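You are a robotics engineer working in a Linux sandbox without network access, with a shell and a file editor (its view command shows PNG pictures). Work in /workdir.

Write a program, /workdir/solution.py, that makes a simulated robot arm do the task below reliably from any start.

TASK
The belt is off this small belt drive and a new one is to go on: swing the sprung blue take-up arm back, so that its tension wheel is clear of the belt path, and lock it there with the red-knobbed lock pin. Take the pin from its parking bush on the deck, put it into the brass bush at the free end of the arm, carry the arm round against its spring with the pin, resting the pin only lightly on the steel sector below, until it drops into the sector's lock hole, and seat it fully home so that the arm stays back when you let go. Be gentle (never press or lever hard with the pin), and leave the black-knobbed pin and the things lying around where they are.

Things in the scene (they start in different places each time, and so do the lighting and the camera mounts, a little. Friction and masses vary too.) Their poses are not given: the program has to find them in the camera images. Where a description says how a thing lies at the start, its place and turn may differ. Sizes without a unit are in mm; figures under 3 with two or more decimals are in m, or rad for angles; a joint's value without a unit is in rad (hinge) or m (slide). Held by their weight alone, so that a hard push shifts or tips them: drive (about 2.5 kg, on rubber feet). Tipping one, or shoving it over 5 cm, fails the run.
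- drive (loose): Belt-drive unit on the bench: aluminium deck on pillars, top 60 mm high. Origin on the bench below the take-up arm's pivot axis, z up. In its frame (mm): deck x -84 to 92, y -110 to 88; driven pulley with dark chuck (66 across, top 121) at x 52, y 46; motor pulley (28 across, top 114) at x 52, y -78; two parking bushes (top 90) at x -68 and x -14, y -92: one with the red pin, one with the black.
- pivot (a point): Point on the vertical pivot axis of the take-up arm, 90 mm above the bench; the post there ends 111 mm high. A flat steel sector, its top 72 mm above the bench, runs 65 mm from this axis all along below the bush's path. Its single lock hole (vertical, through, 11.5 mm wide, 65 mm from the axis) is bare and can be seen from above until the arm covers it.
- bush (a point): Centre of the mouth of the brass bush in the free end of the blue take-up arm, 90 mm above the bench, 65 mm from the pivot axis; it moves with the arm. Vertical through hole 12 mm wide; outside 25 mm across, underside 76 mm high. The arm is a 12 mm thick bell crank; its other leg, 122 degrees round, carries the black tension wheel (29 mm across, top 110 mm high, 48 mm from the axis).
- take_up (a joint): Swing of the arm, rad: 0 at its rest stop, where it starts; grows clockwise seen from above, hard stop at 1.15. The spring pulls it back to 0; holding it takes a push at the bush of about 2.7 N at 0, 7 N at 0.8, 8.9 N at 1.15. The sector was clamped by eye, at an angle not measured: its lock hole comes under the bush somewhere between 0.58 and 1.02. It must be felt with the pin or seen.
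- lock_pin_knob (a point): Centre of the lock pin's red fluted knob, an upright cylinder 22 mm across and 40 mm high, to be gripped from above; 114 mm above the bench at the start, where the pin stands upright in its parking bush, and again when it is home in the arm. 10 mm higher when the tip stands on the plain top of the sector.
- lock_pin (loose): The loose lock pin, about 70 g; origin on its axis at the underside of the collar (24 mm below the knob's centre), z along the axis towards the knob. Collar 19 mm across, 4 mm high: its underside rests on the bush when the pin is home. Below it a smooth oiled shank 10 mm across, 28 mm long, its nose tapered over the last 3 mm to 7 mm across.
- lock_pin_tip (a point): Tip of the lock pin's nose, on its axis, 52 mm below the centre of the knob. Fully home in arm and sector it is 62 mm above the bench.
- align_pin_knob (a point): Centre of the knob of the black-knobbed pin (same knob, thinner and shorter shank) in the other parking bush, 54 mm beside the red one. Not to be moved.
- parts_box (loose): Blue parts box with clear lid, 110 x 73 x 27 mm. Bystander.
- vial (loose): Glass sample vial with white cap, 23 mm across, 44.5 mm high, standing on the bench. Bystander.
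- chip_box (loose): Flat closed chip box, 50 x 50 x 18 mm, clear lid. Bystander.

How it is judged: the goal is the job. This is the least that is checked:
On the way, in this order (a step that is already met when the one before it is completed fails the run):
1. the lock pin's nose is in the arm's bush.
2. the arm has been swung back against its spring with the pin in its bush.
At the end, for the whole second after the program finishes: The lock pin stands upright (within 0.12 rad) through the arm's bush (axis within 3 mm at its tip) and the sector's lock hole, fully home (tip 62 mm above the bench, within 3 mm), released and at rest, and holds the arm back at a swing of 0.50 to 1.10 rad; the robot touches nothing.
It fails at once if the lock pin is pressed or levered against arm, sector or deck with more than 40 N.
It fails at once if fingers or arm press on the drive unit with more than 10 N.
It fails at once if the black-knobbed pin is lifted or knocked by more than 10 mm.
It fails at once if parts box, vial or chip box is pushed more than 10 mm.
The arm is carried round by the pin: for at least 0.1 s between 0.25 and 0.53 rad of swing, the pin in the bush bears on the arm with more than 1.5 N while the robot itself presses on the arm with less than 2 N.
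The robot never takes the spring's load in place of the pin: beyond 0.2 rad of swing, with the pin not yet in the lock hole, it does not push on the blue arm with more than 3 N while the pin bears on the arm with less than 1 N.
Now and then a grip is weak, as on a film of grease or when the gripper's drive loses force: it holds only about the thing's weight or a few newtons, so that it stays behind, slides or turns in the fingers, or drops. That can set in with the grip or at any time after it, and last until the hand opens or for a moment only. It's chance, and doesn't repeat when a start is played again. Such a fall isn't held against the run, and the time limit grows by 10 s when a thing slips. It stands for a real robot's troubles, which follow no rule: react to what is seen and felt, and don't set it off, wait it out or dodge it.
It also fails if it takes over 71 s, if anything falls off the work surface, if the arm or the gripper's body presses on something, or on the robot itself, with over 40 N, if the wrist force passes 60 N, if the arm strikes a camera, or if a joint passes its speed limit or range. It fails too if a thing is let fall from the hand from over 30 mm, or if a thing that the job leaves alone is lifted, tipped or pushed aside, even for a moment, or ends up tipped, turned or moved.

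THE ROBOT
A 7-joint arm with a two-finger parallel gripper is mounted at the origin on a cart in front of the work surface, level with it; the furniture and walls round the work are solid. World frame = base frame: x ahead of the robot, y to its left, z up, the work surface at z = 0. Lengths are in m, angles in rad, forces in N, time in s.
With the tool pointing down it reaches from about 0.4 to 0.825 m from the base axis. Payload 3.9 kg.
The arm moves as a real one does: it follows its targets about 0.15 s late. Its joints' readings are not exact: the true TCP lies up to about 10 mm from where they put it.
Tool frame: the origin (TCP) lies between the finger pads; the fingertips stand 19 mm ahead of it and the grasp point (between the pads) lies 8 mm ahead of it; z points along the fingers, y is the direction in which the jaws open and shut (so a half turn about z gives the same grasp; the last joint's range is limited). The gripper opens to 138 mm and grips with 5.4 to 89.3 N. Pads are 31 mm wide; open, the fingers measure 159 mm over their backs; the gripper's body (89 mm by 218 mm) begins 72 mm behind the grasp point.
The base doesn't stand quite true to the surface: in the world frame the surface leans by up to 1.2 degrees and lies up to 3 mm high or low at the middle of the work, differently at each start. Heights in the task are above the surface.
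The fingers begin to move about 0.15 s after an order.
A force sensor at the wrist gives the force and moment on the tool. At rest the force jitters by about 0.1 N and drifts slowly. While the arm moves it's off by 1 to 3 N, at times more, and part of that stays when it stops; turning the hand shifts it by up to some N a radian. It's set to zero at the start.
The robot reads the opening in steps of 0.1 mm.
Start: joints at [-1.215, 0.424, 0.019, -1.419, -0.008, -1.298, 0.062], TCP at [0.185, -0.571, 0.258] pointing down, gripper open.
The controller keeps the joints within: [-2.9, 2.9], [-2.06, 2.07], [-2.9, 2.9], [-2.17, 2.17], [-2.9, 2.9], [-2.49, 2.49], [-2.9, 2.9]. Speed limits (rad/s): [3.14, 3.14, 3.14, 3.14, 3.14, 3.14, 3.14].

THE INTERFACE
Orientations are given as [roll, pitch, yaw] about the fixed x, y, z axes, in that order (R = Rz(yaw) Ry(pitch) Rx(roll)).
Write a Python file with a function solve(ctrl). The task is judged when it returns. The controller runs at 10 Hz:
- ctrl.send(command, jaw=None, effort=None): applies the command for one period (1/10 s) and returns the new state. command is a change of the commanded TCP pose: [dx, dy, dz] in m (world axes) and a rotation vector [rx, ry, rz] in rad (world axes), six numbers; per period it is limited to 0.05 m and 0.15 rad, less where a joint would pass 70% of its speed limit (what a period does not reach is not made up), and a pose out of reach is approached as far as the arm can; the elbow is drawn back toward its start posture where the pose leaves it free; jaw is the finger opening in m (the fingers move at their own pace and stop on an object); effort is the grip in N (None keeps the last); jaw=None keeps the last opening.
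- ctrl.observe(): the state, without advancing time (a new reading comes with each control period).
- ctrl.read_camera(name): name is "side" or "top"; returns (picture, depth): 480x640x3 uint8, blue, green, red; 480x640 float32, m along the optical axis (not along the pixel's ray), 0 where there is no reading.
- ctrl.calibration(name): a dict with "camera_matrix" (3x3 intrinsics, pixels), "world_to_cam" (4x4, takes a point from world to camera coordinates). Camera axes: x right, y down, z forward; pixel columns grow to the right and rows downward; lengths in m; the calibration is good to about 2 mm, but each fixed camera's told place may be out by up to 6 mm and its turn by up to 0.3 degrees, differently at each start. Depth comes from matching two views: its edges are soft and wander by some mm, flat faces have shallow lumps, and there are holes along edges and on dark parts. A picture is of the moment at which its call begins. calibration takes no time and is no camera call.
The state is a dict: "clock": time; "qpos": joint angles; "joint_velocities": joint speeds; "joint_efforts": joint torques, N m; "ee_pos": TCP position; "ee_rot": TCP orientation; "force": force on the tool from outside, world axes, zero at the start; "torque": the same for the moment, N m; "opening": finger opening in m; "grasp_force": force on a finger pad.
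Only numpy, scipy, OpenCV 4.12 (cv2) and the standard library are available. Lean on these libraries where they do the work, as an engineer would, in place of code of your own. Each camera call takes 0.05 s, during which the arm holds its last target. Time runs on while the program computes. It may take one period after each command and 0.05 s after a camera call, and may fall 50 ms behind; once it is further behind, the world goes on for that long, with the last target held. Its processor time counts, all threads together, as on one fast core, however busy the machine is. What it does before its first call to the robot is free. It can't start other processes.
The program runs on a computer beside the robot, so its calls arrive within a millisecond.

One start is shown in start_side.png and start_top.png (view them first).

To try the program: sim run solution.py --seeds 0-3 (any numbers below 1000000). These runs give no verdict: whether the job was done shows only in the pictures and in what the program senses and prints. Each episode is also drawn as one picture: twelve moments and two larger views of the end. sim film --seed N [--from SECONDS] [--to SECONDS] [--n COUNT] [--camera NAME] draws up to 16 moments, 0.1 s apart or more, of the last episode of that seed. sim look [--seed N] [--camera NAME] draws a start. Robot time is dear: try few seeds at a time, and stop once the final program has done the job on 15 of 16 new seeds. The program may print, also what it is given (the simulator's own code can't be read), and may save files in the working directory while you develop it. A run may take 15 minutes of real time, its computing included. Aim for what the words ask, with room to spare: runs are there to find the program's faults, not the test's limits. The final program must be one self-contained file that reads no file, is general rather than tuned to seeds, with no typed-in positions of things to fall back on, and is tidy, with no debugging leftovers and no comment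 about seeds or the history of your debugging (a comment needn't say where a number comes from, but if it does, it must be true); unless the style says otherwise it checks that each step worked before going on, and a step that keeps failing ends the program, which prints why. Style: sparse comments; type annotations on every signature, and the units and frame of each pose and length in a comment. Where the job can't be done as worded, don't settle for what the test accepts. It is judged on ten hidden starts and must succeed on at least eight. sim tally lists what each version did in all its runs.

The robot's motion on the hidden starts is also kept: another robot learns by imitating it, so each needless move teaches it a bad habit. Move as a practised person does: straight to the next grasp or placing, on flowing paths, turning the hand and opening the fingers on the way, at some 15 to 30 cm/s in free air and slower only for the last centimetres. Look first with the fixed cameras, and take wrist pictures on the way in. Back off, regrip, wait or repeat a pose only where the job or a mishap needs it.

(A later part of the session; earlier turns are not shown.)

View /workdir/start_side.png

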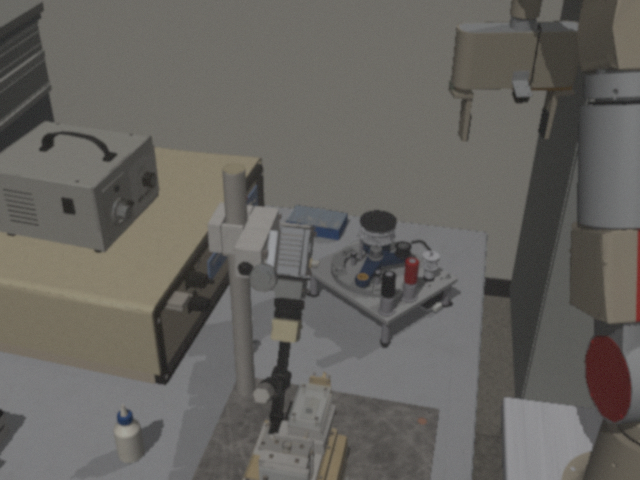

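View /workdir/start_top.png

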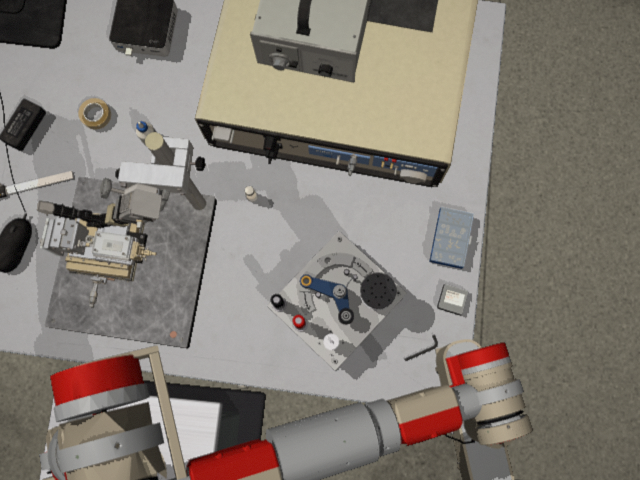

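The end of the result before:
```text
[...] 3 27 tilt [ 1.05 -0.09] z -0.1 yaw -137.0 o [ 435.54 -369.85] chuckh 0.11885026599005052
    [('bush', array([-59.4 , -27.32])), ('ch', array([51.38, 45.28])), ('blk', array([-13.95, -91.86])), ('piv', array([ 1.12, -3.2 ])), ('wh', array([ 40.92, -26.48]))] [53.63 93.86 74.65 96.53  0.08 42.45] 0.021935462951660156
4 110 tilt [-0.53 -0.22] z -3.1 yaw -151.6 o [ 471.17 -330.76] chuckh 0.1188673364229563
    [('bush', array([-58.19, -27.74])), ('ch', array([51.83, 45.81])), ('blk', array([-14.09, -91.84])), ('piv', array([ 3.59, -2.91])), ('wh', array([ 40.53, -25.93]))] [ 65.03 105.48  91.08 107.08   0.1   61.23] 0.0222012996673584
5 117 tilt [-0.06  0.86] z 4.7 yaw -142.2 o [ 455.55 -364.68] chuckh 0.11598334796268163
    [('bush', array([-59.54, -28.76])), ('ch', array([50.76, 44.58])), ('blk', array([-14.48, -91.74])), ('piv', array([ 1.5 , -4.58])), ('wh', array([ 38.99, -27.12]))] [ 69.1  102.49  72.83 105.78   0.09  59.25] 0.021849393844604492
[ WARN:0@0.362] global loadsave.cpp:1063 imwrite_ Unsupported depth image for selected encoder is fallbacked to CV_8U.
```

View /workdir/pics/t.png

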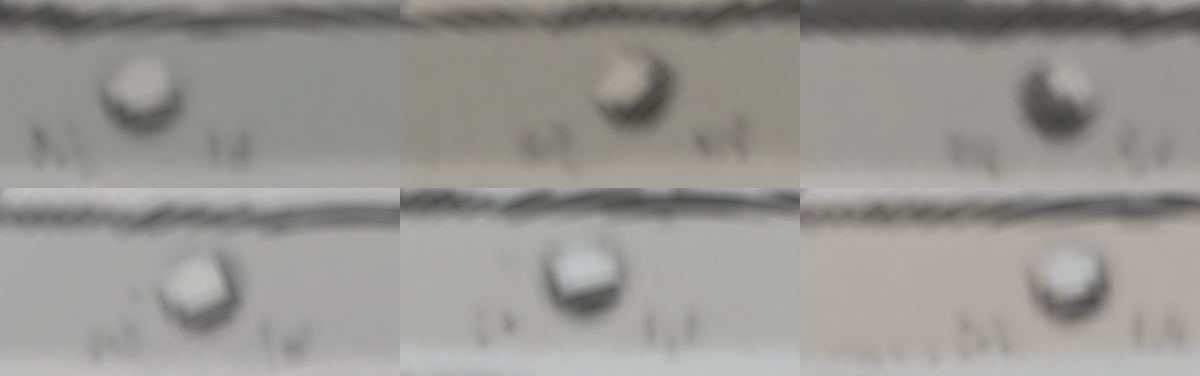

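```bash
cd /workdir; cp per.py e1.py; cat >> e1.py <<'E'
import pickle,time
np.set_printoptions(precision=2,suppress=True,linewidth=200)
def solve(ctrl):
    v=View(ctrl,'top',2)
    P=v.points
    m=(blueness(v.colours)>0.1)&(P[:,2]>0.065)&(P[:,2]<0.11)
    b=P[m,:2]; k=(np.linalg.norm(b[:,None]-b,axis=2)<0.04); ctr=b[k[k.sum(1).argmax()]].mean(0)
    pl=fit_bench(P,ctr)
    h=P[:,2]-P[:,:2]@pl[:2]-pl[2]; d=np.linalg.norm(P[:,:2]-ctr,axis=1)
    red=np.median(P[(redness(v.colours)>.25)&(h>.08)&(h<.15)&(d<.13),:2],0)
    red,sr=find_disc(v,pl,red,.134,green,(0,.0055,.009),.006)
    ch=np.median(P[(h>.112)&(h<.13)&(d<.12)&(v.colours.max(1)<100),:2],0)
    ch,sc=find_disc(v,pl,ch,.121,darkness,(0,.033,.037),.02)
    best=None
    for p in (0,1):
        a=PARKS[p]-CHUCK;w=red-ch
        e=np.linalg.norm(w)-np.linalg.norm(a)
        if best is None or abs(e)<abs(best[0]): best=(e,p,np.arctan2(w[1],w[0])-np.arctan2(a[1],a[0]))
    yaw=best[2]
    n=np.r_[-pl[:2],1];n/=np.linalg.norm(n)
    x=np.array([np.cos(yaw),np.sin(yaw),0]);x-=n*(x@n);x/=np.linalg.norm(x)
    Rg=Rotation.from_matrix(np.c_[x,np.cross(-n,x),-n]);M=Rg.as_matrix()
    s=ctrl.observe();S={'p':s['ee_pos'].copy(),'r':Rotation.from_euler('xyz',s['ee_rot'])}
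    g=np.r_[red,red@pl[:2]+pl[2]+.116]
    D={'top_cal':ctrl.calibration('top'),'side_cal':ctrl.calibration('side'),'shots':[],'g':g}
    def step(p,r,tag='',**k):
        s=ctrl.send(np.r_[p-S['p'],(r*S['r'].inv()).as_rotvec()],**k);S['p']=p;S['r']=r
        print(tag,'%.1f'%s['clock'],(p-g)@M*1e3,(s['ee_pos']-g)@M*1e3,'F',s['force']@M,'T',s['torque']@M*100,'%.1f %.1f'%(s['opening']*1e3,s['grasp_force']))
        return s
    def move(p,r,N,tag='',**k):
        p0,r0=S['p'],S['r'];w=(r*r0.inv()).as_rotvec()
        for i in range(1,N+1):
            u=i/N;u=u*u*(3-2*u);s=step(p0+u*(p-p0),Rotation.from_rotvec(u*w)*r0,tag,**k)
        return s
    def shot(): D['shots'].append((ctrl.observe(),ctrl.read_camera('top'),ctrl.read_camera('side')))
    shot()
    move(g+n*.06,Rg,20,'go',jaw=.07,effort=6);s=move(S['p'],Rg,5);shot();print(s['qpos'],(Rotation.from_euler('xyz',s['ee_rot'])*Rg.inv()).as_rotvec()*1e3)
    move(g,Rg,8,'down');move(g,Rg,4);shot()
    for i in range(12): step(g,Rg,'close',jaw=0.0)
    shot()
    for a in (1,0):
      for sg in (1,-1,-1,1):
        for i in range(5): step(S['p']+M[:,a]*sg*.0005,Rg,'wig%d'%a)
    pickle.dump(D,open('data/e1_%d.pkl'%round(-np.degrees(yaw)%360),'wb'))
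E
sim run e1.py --seeds 2-3; ls data pics
```

```text
seed 2: ran (10.7 s)
  peaks (forces smoothed over 0.04 s; joint_speed as a share of its limit): {'wrist_N': 10.94, 'joint_speed': 0.4}
  printed:
    go 0.3 [ 405.28   15.11 -141.53] [ 408.31   15.31 -142.16] F [-0.16 -0.79  0.6 ] T [ 6.81 -3.86 -0.78] 137.6 0.0
    go 0.4 [ 396.81   14.8  -139.82] [ 408.54   14.95 -143.63] F [ 0.23 -0.16 -0.16] T [ 0.87 -0.5  -0.18] 131.7 0.0
    go 0.5 [ 383.44   14.3  -137.14] [ 407.87   14.24 -144.17] F [ 2.12 -1.9  -0.55] T [15.67 13.9  -0.28] 108.1 0.0
    go 0.6 [ 365.78   13.64 -133.58] [ 400.64   19.   -142.05] F [1.89 0.72 0.29] T [-6.58 12.76 -0.01] 81.4 0.0
    go 0.7 [ 344.45   12.84 -129.29] [ 385.67   19.06 -139.32] F [ 0.85  0.05 -0.44] T [-5.64  8.57  0.42] 71.4 0.0
    go 0.8 [ 320.06   11.93 -124.39] [ 363.74   15.27 -135.23] F [ 0.8  -0.24 -0.71] T [ 3.1   0.67 -0.12] 70.2 0.0
    go 0.9 [ 293.22   10.93 -118.99] [ 339.67   13.09 -130.88] F [ 1.14 -0.85 -0.26] T [ 2.49 -0.33 -0.71] 70.0 0.0
    go 1.0 [ 264.54    9.86 -113.22] [ 313.84   11.82 -125.89] F [ 0.45  0.07 -0.64] T [ 0.42  0.86 -0.25] 70.0 0.0
    go 1.1 [ 234.64    8.75 -107.2 ] [ 286.04   10.58 -120.47] F [ 1.04 -0.37 -0.26] T [ 0.06 -0.1  -0.75] 70.0 0.0
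    go 1.2 [ 204.12    7.61 -101.06] [ 256.57    9.19 -114.72] F [1.22 0.48 0.11] T [-0.36 -0.59 -0.36] 70.0 0.0
    go 1.3 [173.6    6.47 -94.92] [ 225.67    7.59 -108.76] F [ 1.88 -0.63  0.16] T [-0.89 -0.64 -1.04] 70.0 0.0
    go 1.4 [143.7    5.36 -88.91] [ 193.47    5.74 -102.73] F [-0.48 -1.74  1.1 ] T [  6.59 -18.73  -1.95] 70.0 0.0
    go 1.5 [115.02   4.29 -83.14] [165.44   5.91 -96.9 ] F [ 1.33 -0.68  0.56] T [ 0.33 -1.43 -1.11] 70.0 0.0
    go 1.6 [ 88.18   3.29 -77.74] [136.2    6.15 -91.08] F [-0.35  0.13  0.3 ] T [ 1.2  -8.47 -1.4 ] 70.0 0.0
    go 1.7 [ 63.79   2.38 -72.83] [108.72   5.88 -85.54] F [ 1.27 -0.    0.64] T [ 0.44 -3.53 -1.95] 70.0 0.0
    go 1.8 [ 42.46   1.58 -68.54] [ 83.38   4.88 -80.48] F [0.91 0.18 0.22] T [ 0.49 -6.14 -1.69] 70.0 0.0
    go 1.9 [ 24.8    0.92 -64.99] [ 60.89   4.16 -75.95] F [ 1.02  0.32 -0.78] T [ 1.51 -6.63 -1.69] 70.0 0.0
    go 2.0 [ 11.43   0.43 -62.3 ] [ 41.84   3.53 -72.69] F [0.5  1.1  0.32] T [ 0.56 -7.62 -1.98] 70.0 0.0
    go 2.1 [  2.96   0.11 -60.6 ] [ 26.83   3.01 -70.62] F [0.5  0.15 0.38] T [-0.02 -8.62 -1.46] 70.0 0.0
    go 2.2 [  0.  -0. -60.] [ 16.49   2.61 -69.49] F [0.45 0.71 0.27] T [-0.2  -9.61 -1.59] 70.0 0.0
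     2.3 [  0.  -0. -60.] [ 10.89   2.09 -68.82] F [ 0.82  0.27 -0.55] T [-0.98 -7.03 -2.18] 70.0 0.0
     2.4 [  0.  -0. -60.] [  8.53   1.77 -67.2 ] F [ 1.4   0.3  -0.26] T [-1.42 -1.91 -1.44] 70.0 0.0
     2.5 [  0.  -0. -60.] [  7.23   1.57 -65.76] F [1.11 0.19 0.47] T [ 1.13 -5.45 -2.61] 70.0 0.0
     2.6 [  0.  -0. -60.] [  7.47   1.8  -64.71] F [ 1.5  0.2 -0. ] T [ 0.8  -1.1  -1.36] 70.0 0.0
     2.7 [  0.  -0. -60.] [  7.93   2.05 -64.04] F [ 1.66  0.12 -0.38] T [ 0.37 -1.72 -2.25] 70.0 0.0
    [-0.43  0.23 -0.   -1.9   0.01 -1.02  1.66] [ -8.    10.8  -13.81]
    down 2.9 [  0.    -0.   -57.42] [  8.3    2.17 -63.31] F [ 1.31  0.52 -0.1 ] T [-0.97 -0.95 -1.71] 70.0 0.0
    down 3.0 [ -0.    -0.   -50.62] [  8.26   0.76 -62.01] F [ 1.56 -0.2  -1.28] T [ 2.31 -0.53 -2.84] 70.0 0.0
    down 3.1 [  0.    -0.   -41.02] [  8.15  -0.21 -56.68] F [ 1.2  -0.13 -0.35] T [ 2.47 -1.36 -1.67] 70.0 0.0
    down 3.2 [  0.  -0. -30.] [  8.21   0.58 -48.17] F [ 1.71  0.47 -0.52] T [-0.82 -1.92 -1.93] 70.0 0.0
    down 3.3 [  0.     0.   -18.98] [  8.22   0.99 -37.9 ] F [ 1.75 -0.05 -0.48] T [-0.64 -1.99 -1.71] 70.0 0.0
    down 3.4 [ 0.    0.   -9.38] [  8.24   1.28 -27.16] F [1.22 0.16 0.02] T [ 0.42 -0.8  -0.95] 70.0 0.0
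    down 3.5 [ 0.    0.   -2.58] [  8.24   1.51 -17.32] F [1.61 0.11 0.09] T [ 0.19 -1.38 -2.17] 70.0 0.0
    down 3.6 [0. 0. 0.] [ 8.26  1.67 -9.8 ] F [1.47 0.05 0.13] T [-0.1  -1.77 -1.9 ] 70.0 0.0
     3.7 [0. 0. 0.] [ 8.29  1.68 -5.72] F [1.55 0.13 0.24] T [ 0.79 -1.36 -2.17] 70.0 0.0
     3.8 [0. 0. 0.] [ 8.3   1.56 -4.41] F [ 1.32  0.34 -0.42] T [ 0.2  -1.   -1.54] 70.0 0.0
     3.9 [0. 0. 0.] [ 8.3   1.49 -4.11] F [ 1.39  0.39 -0.41] T [-0.07 -2.04 -2.03] 70.0 0.0
     4.0 [0. 0. 0.] [ 8.31  1.6  -3.97] F [ 1.23  0.33 -0.42] T [-0.08 -1.3  -1.66] 70.0 0.0
    close 4.2 [0. 0. 0.] [ 8.32  1.84 -3.79] F [ 1.46  0.27 -0.53] T [-0.37 -1.66 -2.24] 70.0 0.0
    close 4.3 [0. 0. 0.] [ 8.34  1.96 -3.69] F [ 1.37 -0.03 -0.47] T [ 0.91 -1.46 -2.14] 64.2 0.0
    close 4.4 [0. 0. 0.] [ 8.35  2.11 -3.6 ] F [ 1.11 -0.09 -0.46] T [ 0.62 -0.65 -1.23] 40.5 0.0
    close 4.5 [0. 0. 0.] [ 8.44  3.8  -3.36] F [1.15 0.88 1.12] T [ 2.11 -0.64 -2.43] 22.0 5.9
    close 4.6 [0. 0. 0.] [ 8.45  3.63 -3.38] F [ 1.39  1.06 -0.4 ] T [-22.65   0.58  -1.28] 22.0 5.9
    close 4.7 [0. 0. 0.] [ 8.47  3.65 -3.32] F [ 1.36  1.51 -1.43] T [-32.51  -3.93  -2.82] 22.0 5.9
    close 4.8 [0. 0. 0.] [ 8.49  3.65 -3.28] F [ 1.09  1.79 -1.96] T [-41.25  -4.81  -2.75] 22.0 5.9
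    close 4.9 [0. 0. 0.] [ 8.49  3.65 -3.25] F [ 1.11  2.13 -2.66] T [-47.98  -6.41  -3.3 ] 22.0 5.9
    close 5.0 [0. 0. 0.] [ 8.5   3.66 -3.22] F [ 0.98  2.42 -3.41] T [-54.28  -7.79  -4.05] 22.0 5.9
    close 5.1 [0. 0. 0.] [ 8.51  3.67 -3.18] F [ 1.03  2.49 -4.18] T [-58.75  -8.96  -3.53] 22.0 5.9
    close 5.2 [0. 0. 0.] [ 8.51  3.76 -3.1 ] F [ 0.92  2.9  -4.7 ] T [-65.39  -9.7   -4.24] 22.0 5.9
    close 5.3 [0. 0. 0.] [ 8.52  3.86 -3.03] F [ 1.01  3.16 -5.24] T [-70.14 -10.53  -4.23] 21.9 6.0
    wig1 5.5 [-0.   0.5  0. ] [ 8.47  3.66 -3.09] F [ 1.32  4.82 -3.73] T [-103.46   -7.16   -5.24] 22.0 6.0
    wig1 5.6 [-0.  1.  0.] [ 8.44  3.65 -3.1 ] F [ 1.2   5.01 -3.46] T [-107.55   -6.68   -5.83] 22.0 6.0
    wig1 5.7 [-0.   1.5  0. ] [ 8.43  3.62 -3.11] F [ 1.3   5.24 -3.74] T [-116.3    -6.04   -5.7 ] 22.0 6.0
    wig1 5.8 [-0.  2.  0.] [ 8.4   3.58 -3.11] F [ 1.4   5.51 -3.73] T [-122.99   -5.46   -6.32] 22.0 6.0
    wig1 5.9 [-0.   2.5  0. ] [ 8.39  3.58 -3.12] F [ 1.39  5.69 -3.46] T [-123.49   -3.28   -5.85] 22.0 6.1
    wig1 6.0 [-0.  2.  0.] [ 8.37  3.58 -3.13] F [ 1.4   5.57 -3.1 ] T [-122.57   -2.22   -6.49] 22.0 6.1
    wig1 6.1 [-0.   1.5  0. ] [ 8.36  3.59 -3.14] F [ 1.34  5.38 -2.74] T [-117.6    -2.35   -5.87] 22.0 6.1
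    wig1 6.2 [-0.  1.  0.] [ 8.38  3.59 -3.15] F [ 1.27  5.16 -2.44] T [-116.28   -2.25   -5.63] 22.0 6.1
    wig1 6.3 [-0.   0.5  0. ] [ 8.38  3.6  -3.15] F [ 1.36  4.87 -2.04] T [-111.59   -2.46   -5.19] 22.0 6.1
    wig1 6.4 [0. 0. 0.] [ 8.36  3.55 -3.21] F [ 1.51  5.43 -0.63] T [-122.18   -1.87   -5.76] 22.0 6.1
    wig1 6.5 [ 0.  -0.5 -0. ] [ 8.26  3.13 -3.45] F [1.7  5.89 0.98] T [-129.5    -1.99   -6.31] 22.2 6.1
    wig1 6.6 [ 0. -1. -0.] [ 8.25  2.67 -3.62] F [ 1.66  6.91 -0.67] T [-150.13   -4.52   -7.3 ] 22.6 6.1
    wig1 6.7 [ 0.  -1.5 -0. ] [ 8.3   2.16 -3.78] F [ 1.27  7.46 -2.37] T [-169.57   -6.82   -7.94] 22.8 6.2
    wig1 6.8 [ 0. -2. -0.] [ 8.36  1.6  -3.96] F [ 0.99  8.03 -4.1 ] T [-188.22   -9.74   -8.07] 23.2 6.3
    wig1 6.9 [ 0.  -2.5 -0. ] [ 8.4   0.95 -4.18] F [ 1.03  9.05 -6.07] T [-203.7   -12.53   -9.05] 23.7 6.4
    wig1 7.0 [ 0. -2. -0.] [ 8.43  0.64 -4.28] F [ 0.94  9.41 -6.55] T [-209.46  -13.37   -9.17] 23.8 6.4
    wig1 7.1 [ 0.  -1.5 -0. ] [ 8.43  0.64 -4.29] F [ 1.13  9.29 -6.16] T [-205.36  -12.22   -8.69] 23.8 6.4
    wig1 7.2 [ 0. -1. -0.] [ 8.41  0.66 -4.3 ] F [ 1.23  8.99 -5.86] T [-199.69   -9.7    -8.88] 23.8 6.4
    wig1 7.3 [ 0.  -0.5 -0. ] [ 8.39  0.66 -4.32] F [ 1.19  8.84 -5.42] T [-195.3    -9.07   -8.74] 23.8 6.4
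    wig1 7.4 [0. 0. 0.] [ 8.36  0.69 -4.33] F [ 1.24  8.77 -5.12] T [-190.59   -8.36   -8.16] 23.8 6.4
    wig0 7.5 [ 0.5 -0.   0. ] [ 8.35  0.72 -4.33] F [ 1.15  8.58 -4.75] T [-186.93   -9.34   -7.81] 23.8 6.3
    wig0 7.6 [ 1. -0.  0.] [ 8.45  0.73 -4.34] F [ 0.86  8.46 -4.58] T [-184.62  -14.99   -7.94] 23.8 6.3
    wig0 7.7 [ 1.5 -0.   0. ] [ 8.61  0.76 -4.34] F [ 0.65  8.26 -4.02] T [-180.58  -18.41   -8.54] 23.8 6.3
    wig0 7.8 [ 2. -0.  0.] [ 8.78  0.78 -4.36] F [ 0.61  8.16 -3.74] T [-176.98  -21.16   -7.43] 23.8 6.3
    wig0 7.9 [ 2.5 -0.   0. ] [ 8.97  0.79 -4.36] F [ 0.68  8.08 -3.41] T [-174.24  -23.63   -7.5 ] 23.7 6.3
    wig0 8.0 [ 2. -0.  0.] [ 9.15  0.79 -4.38] F [ 0.55  7.57 -3.42] T [-171.3   -24.26   -7.84] 23.7 6.3
    wig0 8.1 [ 1.5 -0.   0. ] [ 9.27  0.83 -4.38] F [ 0.44  7.54 -3.57] T [-170.38  -25.81   -7.06] 23.7 6.3
    wig0 8.2 [ 1. -0.  0.] [ 9.25  0.82 -4.39] F [ 0.64  7.49 -3.25] T [-168.15  -18.43   -7.11] 23.7 6.3
    wig0 8.3 [ 0.5 -0.   0. ] [ 9.07  0.83 -4.4 ] F [ 0.89  7.56 -2.95] T [-165.17  -12.55   -8.06] 23.7 6.2
    wig0 8.4 [0. 0. 0.] [ 8.76  0.84 -4.4 ] F [ 1.16  7.24 -2.7 ] T [-163.43   -6.96   -7.12] 23.7 6.2
    wig0 8.5 [-0.5  0.  -0. ] [ 8.42  0.84 -4.41] F [ 1.47  6.85 -2.46] T [-161.45   -1.8    -7.65] 23.7 6.2
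    wig0 8.6 [-1.  0. -0.] [ 8.08  0.86 -4.41] F [ 1.81  6.89 -2.28] T [-160.16    3.1    -8.08] 23.7 6.2
    wig0 8.7 [-1.5  0.  -0. ] [ 7.71  0.87 -4.42] F [ 2.06  6.93 -2.36] T [-159.04    7.89   -7.83] 23.7 6.2
    wig0 8.8 [-2.  0. -0.] [ 7.34  0.88 -4.42] F [ 2.28  6.76 -2.41] T [-159.44   11.17   -7.32] 23.7 6.2
    wig0 8.9 [-2.5  0.  -0. ] [ 7.    0.91 -4.44] F [ 2.24  6.71 -2.36] T [-158.57   15.87   -6.71] 23.7 6.2
    wig0 9.0 [-2.  0. -0.] [ 6.73  0.92 -4.44] F [ 2.38  6.78 -2.35] T [-157.92   19.47   -6.3 ] 23.7 6.2
    wig0 9.1 [-1.5  0.  -0. ] [ 6.78  0.94 -4.44] F [ 1.97  6.76 -2.26] T [-156.85   10.76   -5.9 ] 23.7 6.2
    wig0 9.2 [-1.  0. -0.] [ 6.87  0.94 -4.45] F [ 2.    6.72 -2.01] T [-155.12    9.75   -6.02] 23.7 6.2
    wig0 9.3 [-0.5  0.  -0. ] [ 6.93  0.95 -4.45] F [ 1.96  6.49 -1.83] T [-151.78    5.28   -6.01] 23.7 6.2
    wig0 9.4 [0. 0. 0.] [ 7.04  0.96 -4.46] F [ 1.72  6.5  -1.78] T [-148.72    2.73   -6.19] 23.7 6.2
seed 3: ran (10.7 s)
  peaks (forces smoothed over 0.04 s; joint_speed as a share of its limit): {'wrist_N': 11.16, 'joint_speed': 0.45}
  printed:
    go 0.3 [ 375.62  -69.98 -142.43] [ 378.16  -70.63 -143.05] F [1.52 0.6  0.45] T [-3.28 13.99 -1.28] 137.6 0.0
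    go 0.4 [ 367.77  -68.52 -140.7 ] [ 377.62  -70.69 -144.26] F [1.52 0.39 0.54] T [-5.09 12.66  0.21] 131.7 0.0
    go 0.5 [ 355.37  -66.21 -137.99] [ 375.3   -69.44 -145.05] F [ 2.74 -0.31 -0.46] T [-2.24 16.21 -0.98] 108.1 0.0
    go 0.6 [ 339.01  -63.16 -134.39] [ 368.87  -65.87 -143.01] F [ 1.78  0.42 -0.01] T [-2.36 14.5  -0.2 ] 81.4 0.0
    go 0.7 [ 319.24  -59.48 -130.06] [ 357.83  -61.76 -140.09] F [ 2.68  0.61 -0.07] T [-8.79 26.15 -0.5 ] 71.4 0.0
    go 0.8 [ 296.63  -55.27 -125.1 ] [ 337.99  -59.44 -136.16] F [1.55 0.05 0.88] T [-1.2  13.7  -0.22] 70.2 0.0
    go 0.9 [ 271.76  -50.63 -119.64] [ 315.44  -56.17 -131.62] F [0.94 0.31 0.77] T [-3.66 13.5   0.07] 70.0 0.0
    go 1.0 [ 245.18  -45.68 -113.8 ] [ 290.58  -52.28 -126.52] F [1.67 0.15 0.46] T [-3.77 14.39 -0.06] 70.0 0.0
    go 1.1 [ 217.46  -40.52 -107.72] [ 263.44  -48.02 -120.98] F [ 1.26 -0.33  0.57] T [-4.02 13.33 -1.03] 70.0 0.0
    go 1.2 [ 189.18  -35.25 -101.51] [ 234.15  -43.51 -115.1 ] F [ 0.43 -0.48  0.73] T [-2.64 -1.01  0.21] 70.0 0.0
    go 1.3 [160.9  -29.98 -95.31] [ 206.78  -38.14 -109.09] F [ 1.92 -0.45  0.27] T [-5.93 14.21 -0.68] 70.0 0.0
    go 1.4 [133.18 -24.81 -89.23] [ 178.49  -32.89 -102.97] F [ 1.67 -0.81  0.5 ] T [-5.16 11.01 -0.87] 70.0 0.0
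    go 1.5 [106.6  -19.86 -83.39] [150.66 -27.61 -96.92] F [ 1.98 -0.12  0.91] T [-5.18 11.36 -0.73] 70.0 0.0
    go 1.6 [ 81.73 -15.23 -77.93] [123.7  -22.47 -91.05] F [ 2.18 -1.03 -0.83] T [-4.55 11.05 -1.08] 70.0 0.0
    go 1.7 [ 59.12 -11.01 -72.97] [ 98.22 -17.57 -85.49] F [ 1.18 -0.92 -0.63] T [-5.55  9.93 -0.72] 70.0 0.0
    go 1.8 [ 39.35  -7.33 -68.64] [ 74.74 -13.   -80.49] F [ 1.6  -1.25  0.68] T [-5.09  9.31 -1.45] 70.0 0.0
    go 1.9 [ 22.99  -4.28 -65.04] [ 53.84  -9.06 -76.96] F [ 1.73 -1.27  1.26] T [-5.4   9.11 -1.12] 70.0 0.0
    go 2.0 [ 10.59  -1.97 -62.32] [ 36.05  -5.7  -74.59] F [ 1.45 -0.61 -0.14] T [-6.59  7.76 -0.97] 70.0 0.0
    go 2.1 [  2.74  -0.51 -60.6 ] [ 22.01  -3.05 -72.71] F [ 1.98 -0.61  0.13] T [-5.46  7.03 -1.69] 70.0 0.0
    go 2.2 [  0.  -0. -60.] [ 12.31  -1.05 -70.8 ] F [ 1.08 -0.35  0.59] T [-7.95  6.13 -0.68] 70.0 0.0
     2.3 [  0.  -0. -60.] [  7.44  -0.07 -69.51] F [ 1.24 -1.13 -0.08] T [-7.09  6.66 -1.24] 70.0 0.0
     2.4 [  0.  -0. -60.] [  7.12   0.48 -67.61] F [ 2.34 -1.21 -0.05] T [-5.71 13.84 -1.82] 70.0 0.0
     2.5 [  0.  -0. -60.] [  7.49   0.7  -66.07] F [ 2.16 -1.26  0.52] T [-5.45 13.43 -1.99] 70.0 0.0
     2.6 [  0.  -0. -60.] [  7.75   0.84 -65.03] F [ 1.93 -0.97  0.41] T [-4.57 14.49 -0.68] 70.0 0.0
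     2.7 [  0.  -0. -60.] [  7.84   0.94 -64.41] F [ 2.22 -0.8   0.61] T [-4.47 14.24 -1.17] 70.0 0.0
    [-0.45  0.29 -0.06 -1.83  0.03 -1.02  1.88] [  1.2    7.79 -11.18]
    down 2.9 [  0.    -0.   -57.42] [  7.87   0.94 -63.74] F [ 2.12 -1.22 -0.08] T [-4.12 14.   -0.95] 70.0 0.0
    down 3.0 [ -0.    -0.   -50.63] [  7.86   0.84 -61.68] F [ 2.23 -1.03 -0.16] T [-3.6  13.24 -1.5 ] 70.0 0.0
    down 3.1 [ -0.    -0.   -41.02] [  7.85   0.85 -56.35] F [ 2.63 -0.87 -0.3 ] T [-4.2  13.58 -1.64] 70.0 0.0
    down 3.2 [ -0.   0. -30.] [  7.87   0.94 -47.99] F [ 1.96 -1.11 -0.16] T [-5.19 13.69 -1.14] 70.0 0.0
    down 3.3 [  0.     0.   -18.98] [  7.9    1.01 -37.81] F [ 2.06 -1.33  0.22] T [-4.79 14.16 -1.26] 70.0 0.0
    down 3.4 [ 0.    0.   -9.37] [  7.95   1.1  -27.13] F [ 2.57 -1.06  0.39] T [-4.54 14.5  -1.84] 70.0 0.0
    down 3.5 [-0.    0.   -2.58] [  8.01   1.17 -17.34] F [ 2.33 -1.3   0.63] T [-4.27 13.55 -1.42] 70.0 0.0
    down 3.6 [0. 0. 0.] [ 8.06  1.25 -9.84] F [ 2.07 -0.83  0.73] T [-4.11 12.79 -0.88] 70.0 0.0
     3.7 [0. 0. 0.] [ 8.06  1.21 -5.78] F [ 2.22 -1.01  0.86] T [-4.08 13.91 -1.74] 70.0 0.0
     3.8 [0. 0. 0.] [ 8.01  1.04 -4.49] F [ 1.79 -0.9   0.33] T [-4.21 13.28 -0.96] 70.0 0.0
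     3.9 [0. 0. 0.] [ 7.96  0.96 -4.18] F [ 1.93 -0.82  0.15] T [-5.25 13.98 -1.21] 70.0 0.0
     4.0 [0. 0. 0.] [ 7.94  0.95 -4.1 ] F [ 1.8  -0.77  0.16] T [-5.02 13.43 -0.9 ] 70.0 0.0
    close 4.2 [0. 0. 0.] [ 7.93  1.02 -3.98] F [ 1.87 -0.87  0.09] T [-5.19 13.53 -0.08] 70.0 0.0
    close 4.3 [0. 0. 0.] [ 7.92  1.04 -3.93] F [ 1.85 -0.72  0.02] T [-4.39 13.41 -1.03] 64.2 0.0
    close 4.4 [0. 0. 0.] [ 7.9   1.06 -3.9 ] F [ 1.99 -0.76  0.01] T [-5.15 13.32 -1.54] 40.5 0.0
    close 4.5 [0. 0. 0.] [ 8.75  4.13 -3.66] F [3.15 1.99 0.93] T [-44.89  25.8   -4.41] 19.9 5.6
    close 4.6 [0. 0. 0.] [ 8.74  4.1  -3.55] F [ 2.57  1.53 -0.34] T [-61.7   27.45  -5.6 ] 19.8 5.6
    close 4.7 [0. 0. 0.] [ 8.76  3.88 -3.5 ] F [ 2.79  2.89 -1.64] T [-89.95  30.95  -6.77] 19.9 5.7
    close 4.8 [0. 0. 0.] [ 8.74  3.7  -3.48] F [ 3.19  3.85 -2.15] T [-111.23   35.12   -8.54] 19.9 5.8
    close 4.9 [0. 0. 0.] [ 8.7   3.67 -3.48] F [ 3.17  4.08 -2.37] T [-112.8    34.61   -8.27] 20.0 5.8
    close 5.0 [0. 0. 0.] [ 8.7   3.67 -3.48] F [ 3.12  4.11 -2.21] T [-113.15   34.84   -8.74] 20.0 5.8
    close 5.1 [0. 0. 0.] [ 8.62  3.68 -3.49] F [ 3.13  3.78 -2.55] T [-111.11   38.06   -9.31] 20.0 5.8
    close 5.2 [0. 0. 0.] [ 8.62  3.69 -3.48] F [ 3.15  3.79 -2.43] T [-110.89   37.79   -9.15] 19.9 5.8
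    close 5.3 [0. 0. 0.] [ 8.6   3.7  -3.49] F [ 3.2   3.89 -2.43] T [-110.87   38.6    -8.43] 19.9 5.8
    wig1 5.5 [ 0.   0.5 -0. ] [ 8.59  3.69 -3.49] F [ 3.2   3.86 -2.41] T [-110.76   38.02   -8.6 ] 19.9 5.8
    wig1 5.6 [ 0.  1. -0.] [ 8.4   3.73 -3.5 ] F [ 3.27  3.63 -2.68] T [-109.33   42.07   -8.57] 19.9 5.9
    wig1 5.7 [ 0.   1.5 -0. ] [ 8.35  3.86 -3.39] F [ 3.55  3.55 -4.96] T [-103.47   45.08   -7.57] 19.9 5.9
    wig1 5.8 [ 0.  2. -0.] [ 8.3   3.99 -3.27] F [ 3.83  3.06 -6.77] T [-99.42  51.43  -7.9 ] 19.9 6.0
    wig1 5.9 [ 0.   2.5 -0. ] [ 8.48  4.22 -3.09] F [ 3.93  3.37 -7.78] T [-99.41  47.53  -7.34] 19.8 6.0
    wig1 6.0 [ 0.  2. -0.] [ 8.79  4.41 -2.91] F [ 3.79  3.27 -7.75] T [-100.18   43.38   -6.87] 19.7 5.9
    wig1 6.1 [ 0.   1.5 -0. ] [ 8.79  4.42 -2.88] F [ 3.67  3.23 -7.77] T [-99.35  44.11  -7.09] 19.5 5.9
    wig1 6.2 [ 0.  1. -0.] [ 8.79  4.42 -2.88] F [ 3.57  3.24 -7.92] T [-99.74  43.67  -7.11] 19.5 5.9
    wig1 6.3 [ 0.   0.5 -0. ] [ 8.79  4.42 -2.88] F [ 3.68  3.21 -7.87] T [-99.3   43.57  -6.64] 19.5 5.9
    wig1 6.4 [0. 0. 0.] [ 8.79  4.42 -2.88] F [ 3.57  3.23 -7.84] T [-99.84  43.71  -7.08] 19.5 5.9
    wig1 6.5 [-0.  -0.5  0. ] [ 8.79  4.42 -2.88] F [ 3.51  3.35 -7.79] T [-99.71  44.03  -6.93] 19.5 5.9
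    wig1 6.6 [-0. -1.  0.] [ 8.79  4.42 -2.88] F [ 3.59  3.36 -7.91] T [-99.2   43.59  -7.12] 19.5 5.9
    wig1 6.7 [-0.  -1.5  0. ] [ 8.85  4.48 -2.66] F [ 3.82  3.55 -8.95] T [-103.85   45.78   -7.49] 19.4 6.0
    wig1 6.8 [-0. -2.  0.] [ 9.06  4.56 -2.33] F [ 4.15  3.58 -9.12] T [-108.11   46.87   -7.61] 19.2 6.0
    wig1 6.9 [-0.  -2.5  0. ] [ 9.32  4.59 -1.96] F [ 4.16  3.68 -8.73] T [-107.46   47.79   -8.1 ] 19.0 5.9
    wig1 7.0 [-0. -2.  0.] [ 9.6   4.61 -1.62] F [ 4.15  3.54 -8.64] T [-107.45   45.55   -8.81] 18.7 5.8
    wig1 7.1 [-0.  -1.5  0. ] [ 9.65  4.61 -1.61] F [ 4.2   3.74 -8.42] T [-108.43   45.8    -8.72] 18.6 5.8
    wig1 7.2 [-0. -1.  0.] [ 9.66  4.62 -1.6 ] F [ 4.16  3.69 -8.37] T [-107.28   44.61   -8.8 ] 18.6 5.8
    wig1 7.3 [-0.  -0.5  0. ] [ 9.66  4.62 -1.6 ] F [ 4.15  3.65 -8.28] T [-108.98   44.48   -8.9 ] 18.6 5.8
    wig1 7.4 [0. 0. 0.] [ 9.65  4.62 -1.6 ] F [ 4.2   3.6  -8.24] T [-108.7    44.93   -8.19] 18.6 5.8
    wig0 7.5 [ 0.5 -0.   0. ] [ 9.66  4.62 -1.6 ] F [ 4.18  3.59 -8.35] T [-108.77   44.66   -8.93] 18.6 5.8
    wig0 7.6 [ 1. -0.  0.] [ 9.78  4.61 -1.6 ] F [ 3.81  3.47 -7.96] T [-108.25   35.32   -8.94] 18.6 5.7
    wig0 7.7 [ 1.5 -0.   0. ] [ 9.79  4.63 -1.6 ] F [ 3.71  3.37 -7.87] T [-105.28   35.1    -8.05] 18.6 5.7
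    wig0 7.8 [ 2. -0.  0.] [ 9.78  4.62 -1.6 ] F [ 3.76  3.16 -7.55] T [-102.57   35.84   -7.59] 18.6 5.7
    wig0 7.9 [ 2.5 -0.   0. ] [ 9.79  4.6  -1.61] F [ 3.66  3.22 -7.51] T [-100.83   34.76   -7.78] 18.6 5.7
    wig0 8.0 [ 2. -0.  0.] [ 9.78  4.6  -1.61] F [ 3.53  3.13 -7.38] T [-99.04  34.56  -7.5 ] 18.6 5.7
    wig0 8.1 [ 1.5 -0.   0. ] [ 9.78  4.61 -1.61] F [ 3.51  3.05 -7.29] T [-98.99  35.94  -7.6 ] 18.6 5.7
    wig0 8.2 [ 1. -0.  0.] [ 9.78  4.6  -1.61] F [ 3.48  3.08 -7.35] T [-98.86  35.55  -7.49] 18.6 5.7
    wig0 8.3 [ 0.5 -0.   0. ] [ 9.77  4.61 -1.6 ] F [ 3.56  3.11 -7.42] T [-98.31  35.73  -7.7 ] 18.6 5.7
    wig0 8.4 [0. 0. 0.] [ 9.77  4.63 -1.61] F [ 3.63  3.05 -7.47] T [-100.03   35.13   -7.83] 18.6 5.7
    wig0 8.5 [-0.5  0.  -0. ] [ 9.67  4.66 -1.61] F [ 4.1   3.18 -7.42] T [-99.19  45.12  -7.76] 18.6 5.8
    wig0 8.6 [-1.  0. -0.] [ 9.57  4.69 -1.63] F [ 4.09  3.21 -7.52] T [-99.2   48.22  -8.37] 18.6 5.8
    wig0 8.7 [-1.5  0.  -0. ] [ 9.59  4.71 -1.62] F [ 4.05  3.34 -7.52] T [-101.08   46.51   -8.07] 18.6 5.8
    wig0 8.8 [-2.  0. -0.] [ 9.57  4.71 -1.62] F [ 3.99  3.52 -7.64] T [-102.03   46.91   -8.67] 18.6 5.8
    wig0 8.9 [-2.5  0.  -0. ] [ 9.58  4.73 -1.62] F [ 4.05  3.51 -7.54] T [-103.36   47.75   -8.44] 18.6 5.8
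    wig0 9.0 [-2.  0. -0.] [ 9.58  4.75 -1.62] F [ 3.91  3.38 -7.58] T [-104.02   47.54   -8.53] 18.6 5.8
    wig0 9.1 [-1.5  0.  -0. ] [ 9.58  4.75 -1.62] F [ 3.89  3.52 -7.67] T [-104.5    47.44   -8.77] 18.6 5.8
    wig0 9.2 [-1.  0. -0.] [ 9.59  4.74 -1.62] F [ 4.01  3.47 -7.48] T [-104.16   47.63   -8.76] 18.6 5.8
    wig0 9.3 [-0.5  0.  -0. ] [ 9.58  4.75 -1.62] F [ 3.95  3.6  -7.76] T [-104.31   47.87   -8.26] 18.6 5.8
    wig0 9.4 [0. 0. 0.] [ 9.58  4.73 -1.62] F [ 4.08  3.44 -7.58] T [-103.33   46.55   -8.08] 18.6 5.8
seed 2 drawn, picture: /workdir/pics/film_8_2.png
seed 3 drawn, picture: /workdir/pics/film_8_3.png
2 run
data:
e1_119.pkl
e1_137.pkl
s0.pkl
s1.pkl
s2.pkl
s3.pkl
s4.pkl
s5.pkl

pics:
film_8_2.png
film_8_3.png
h.png
s.png
t.png
```

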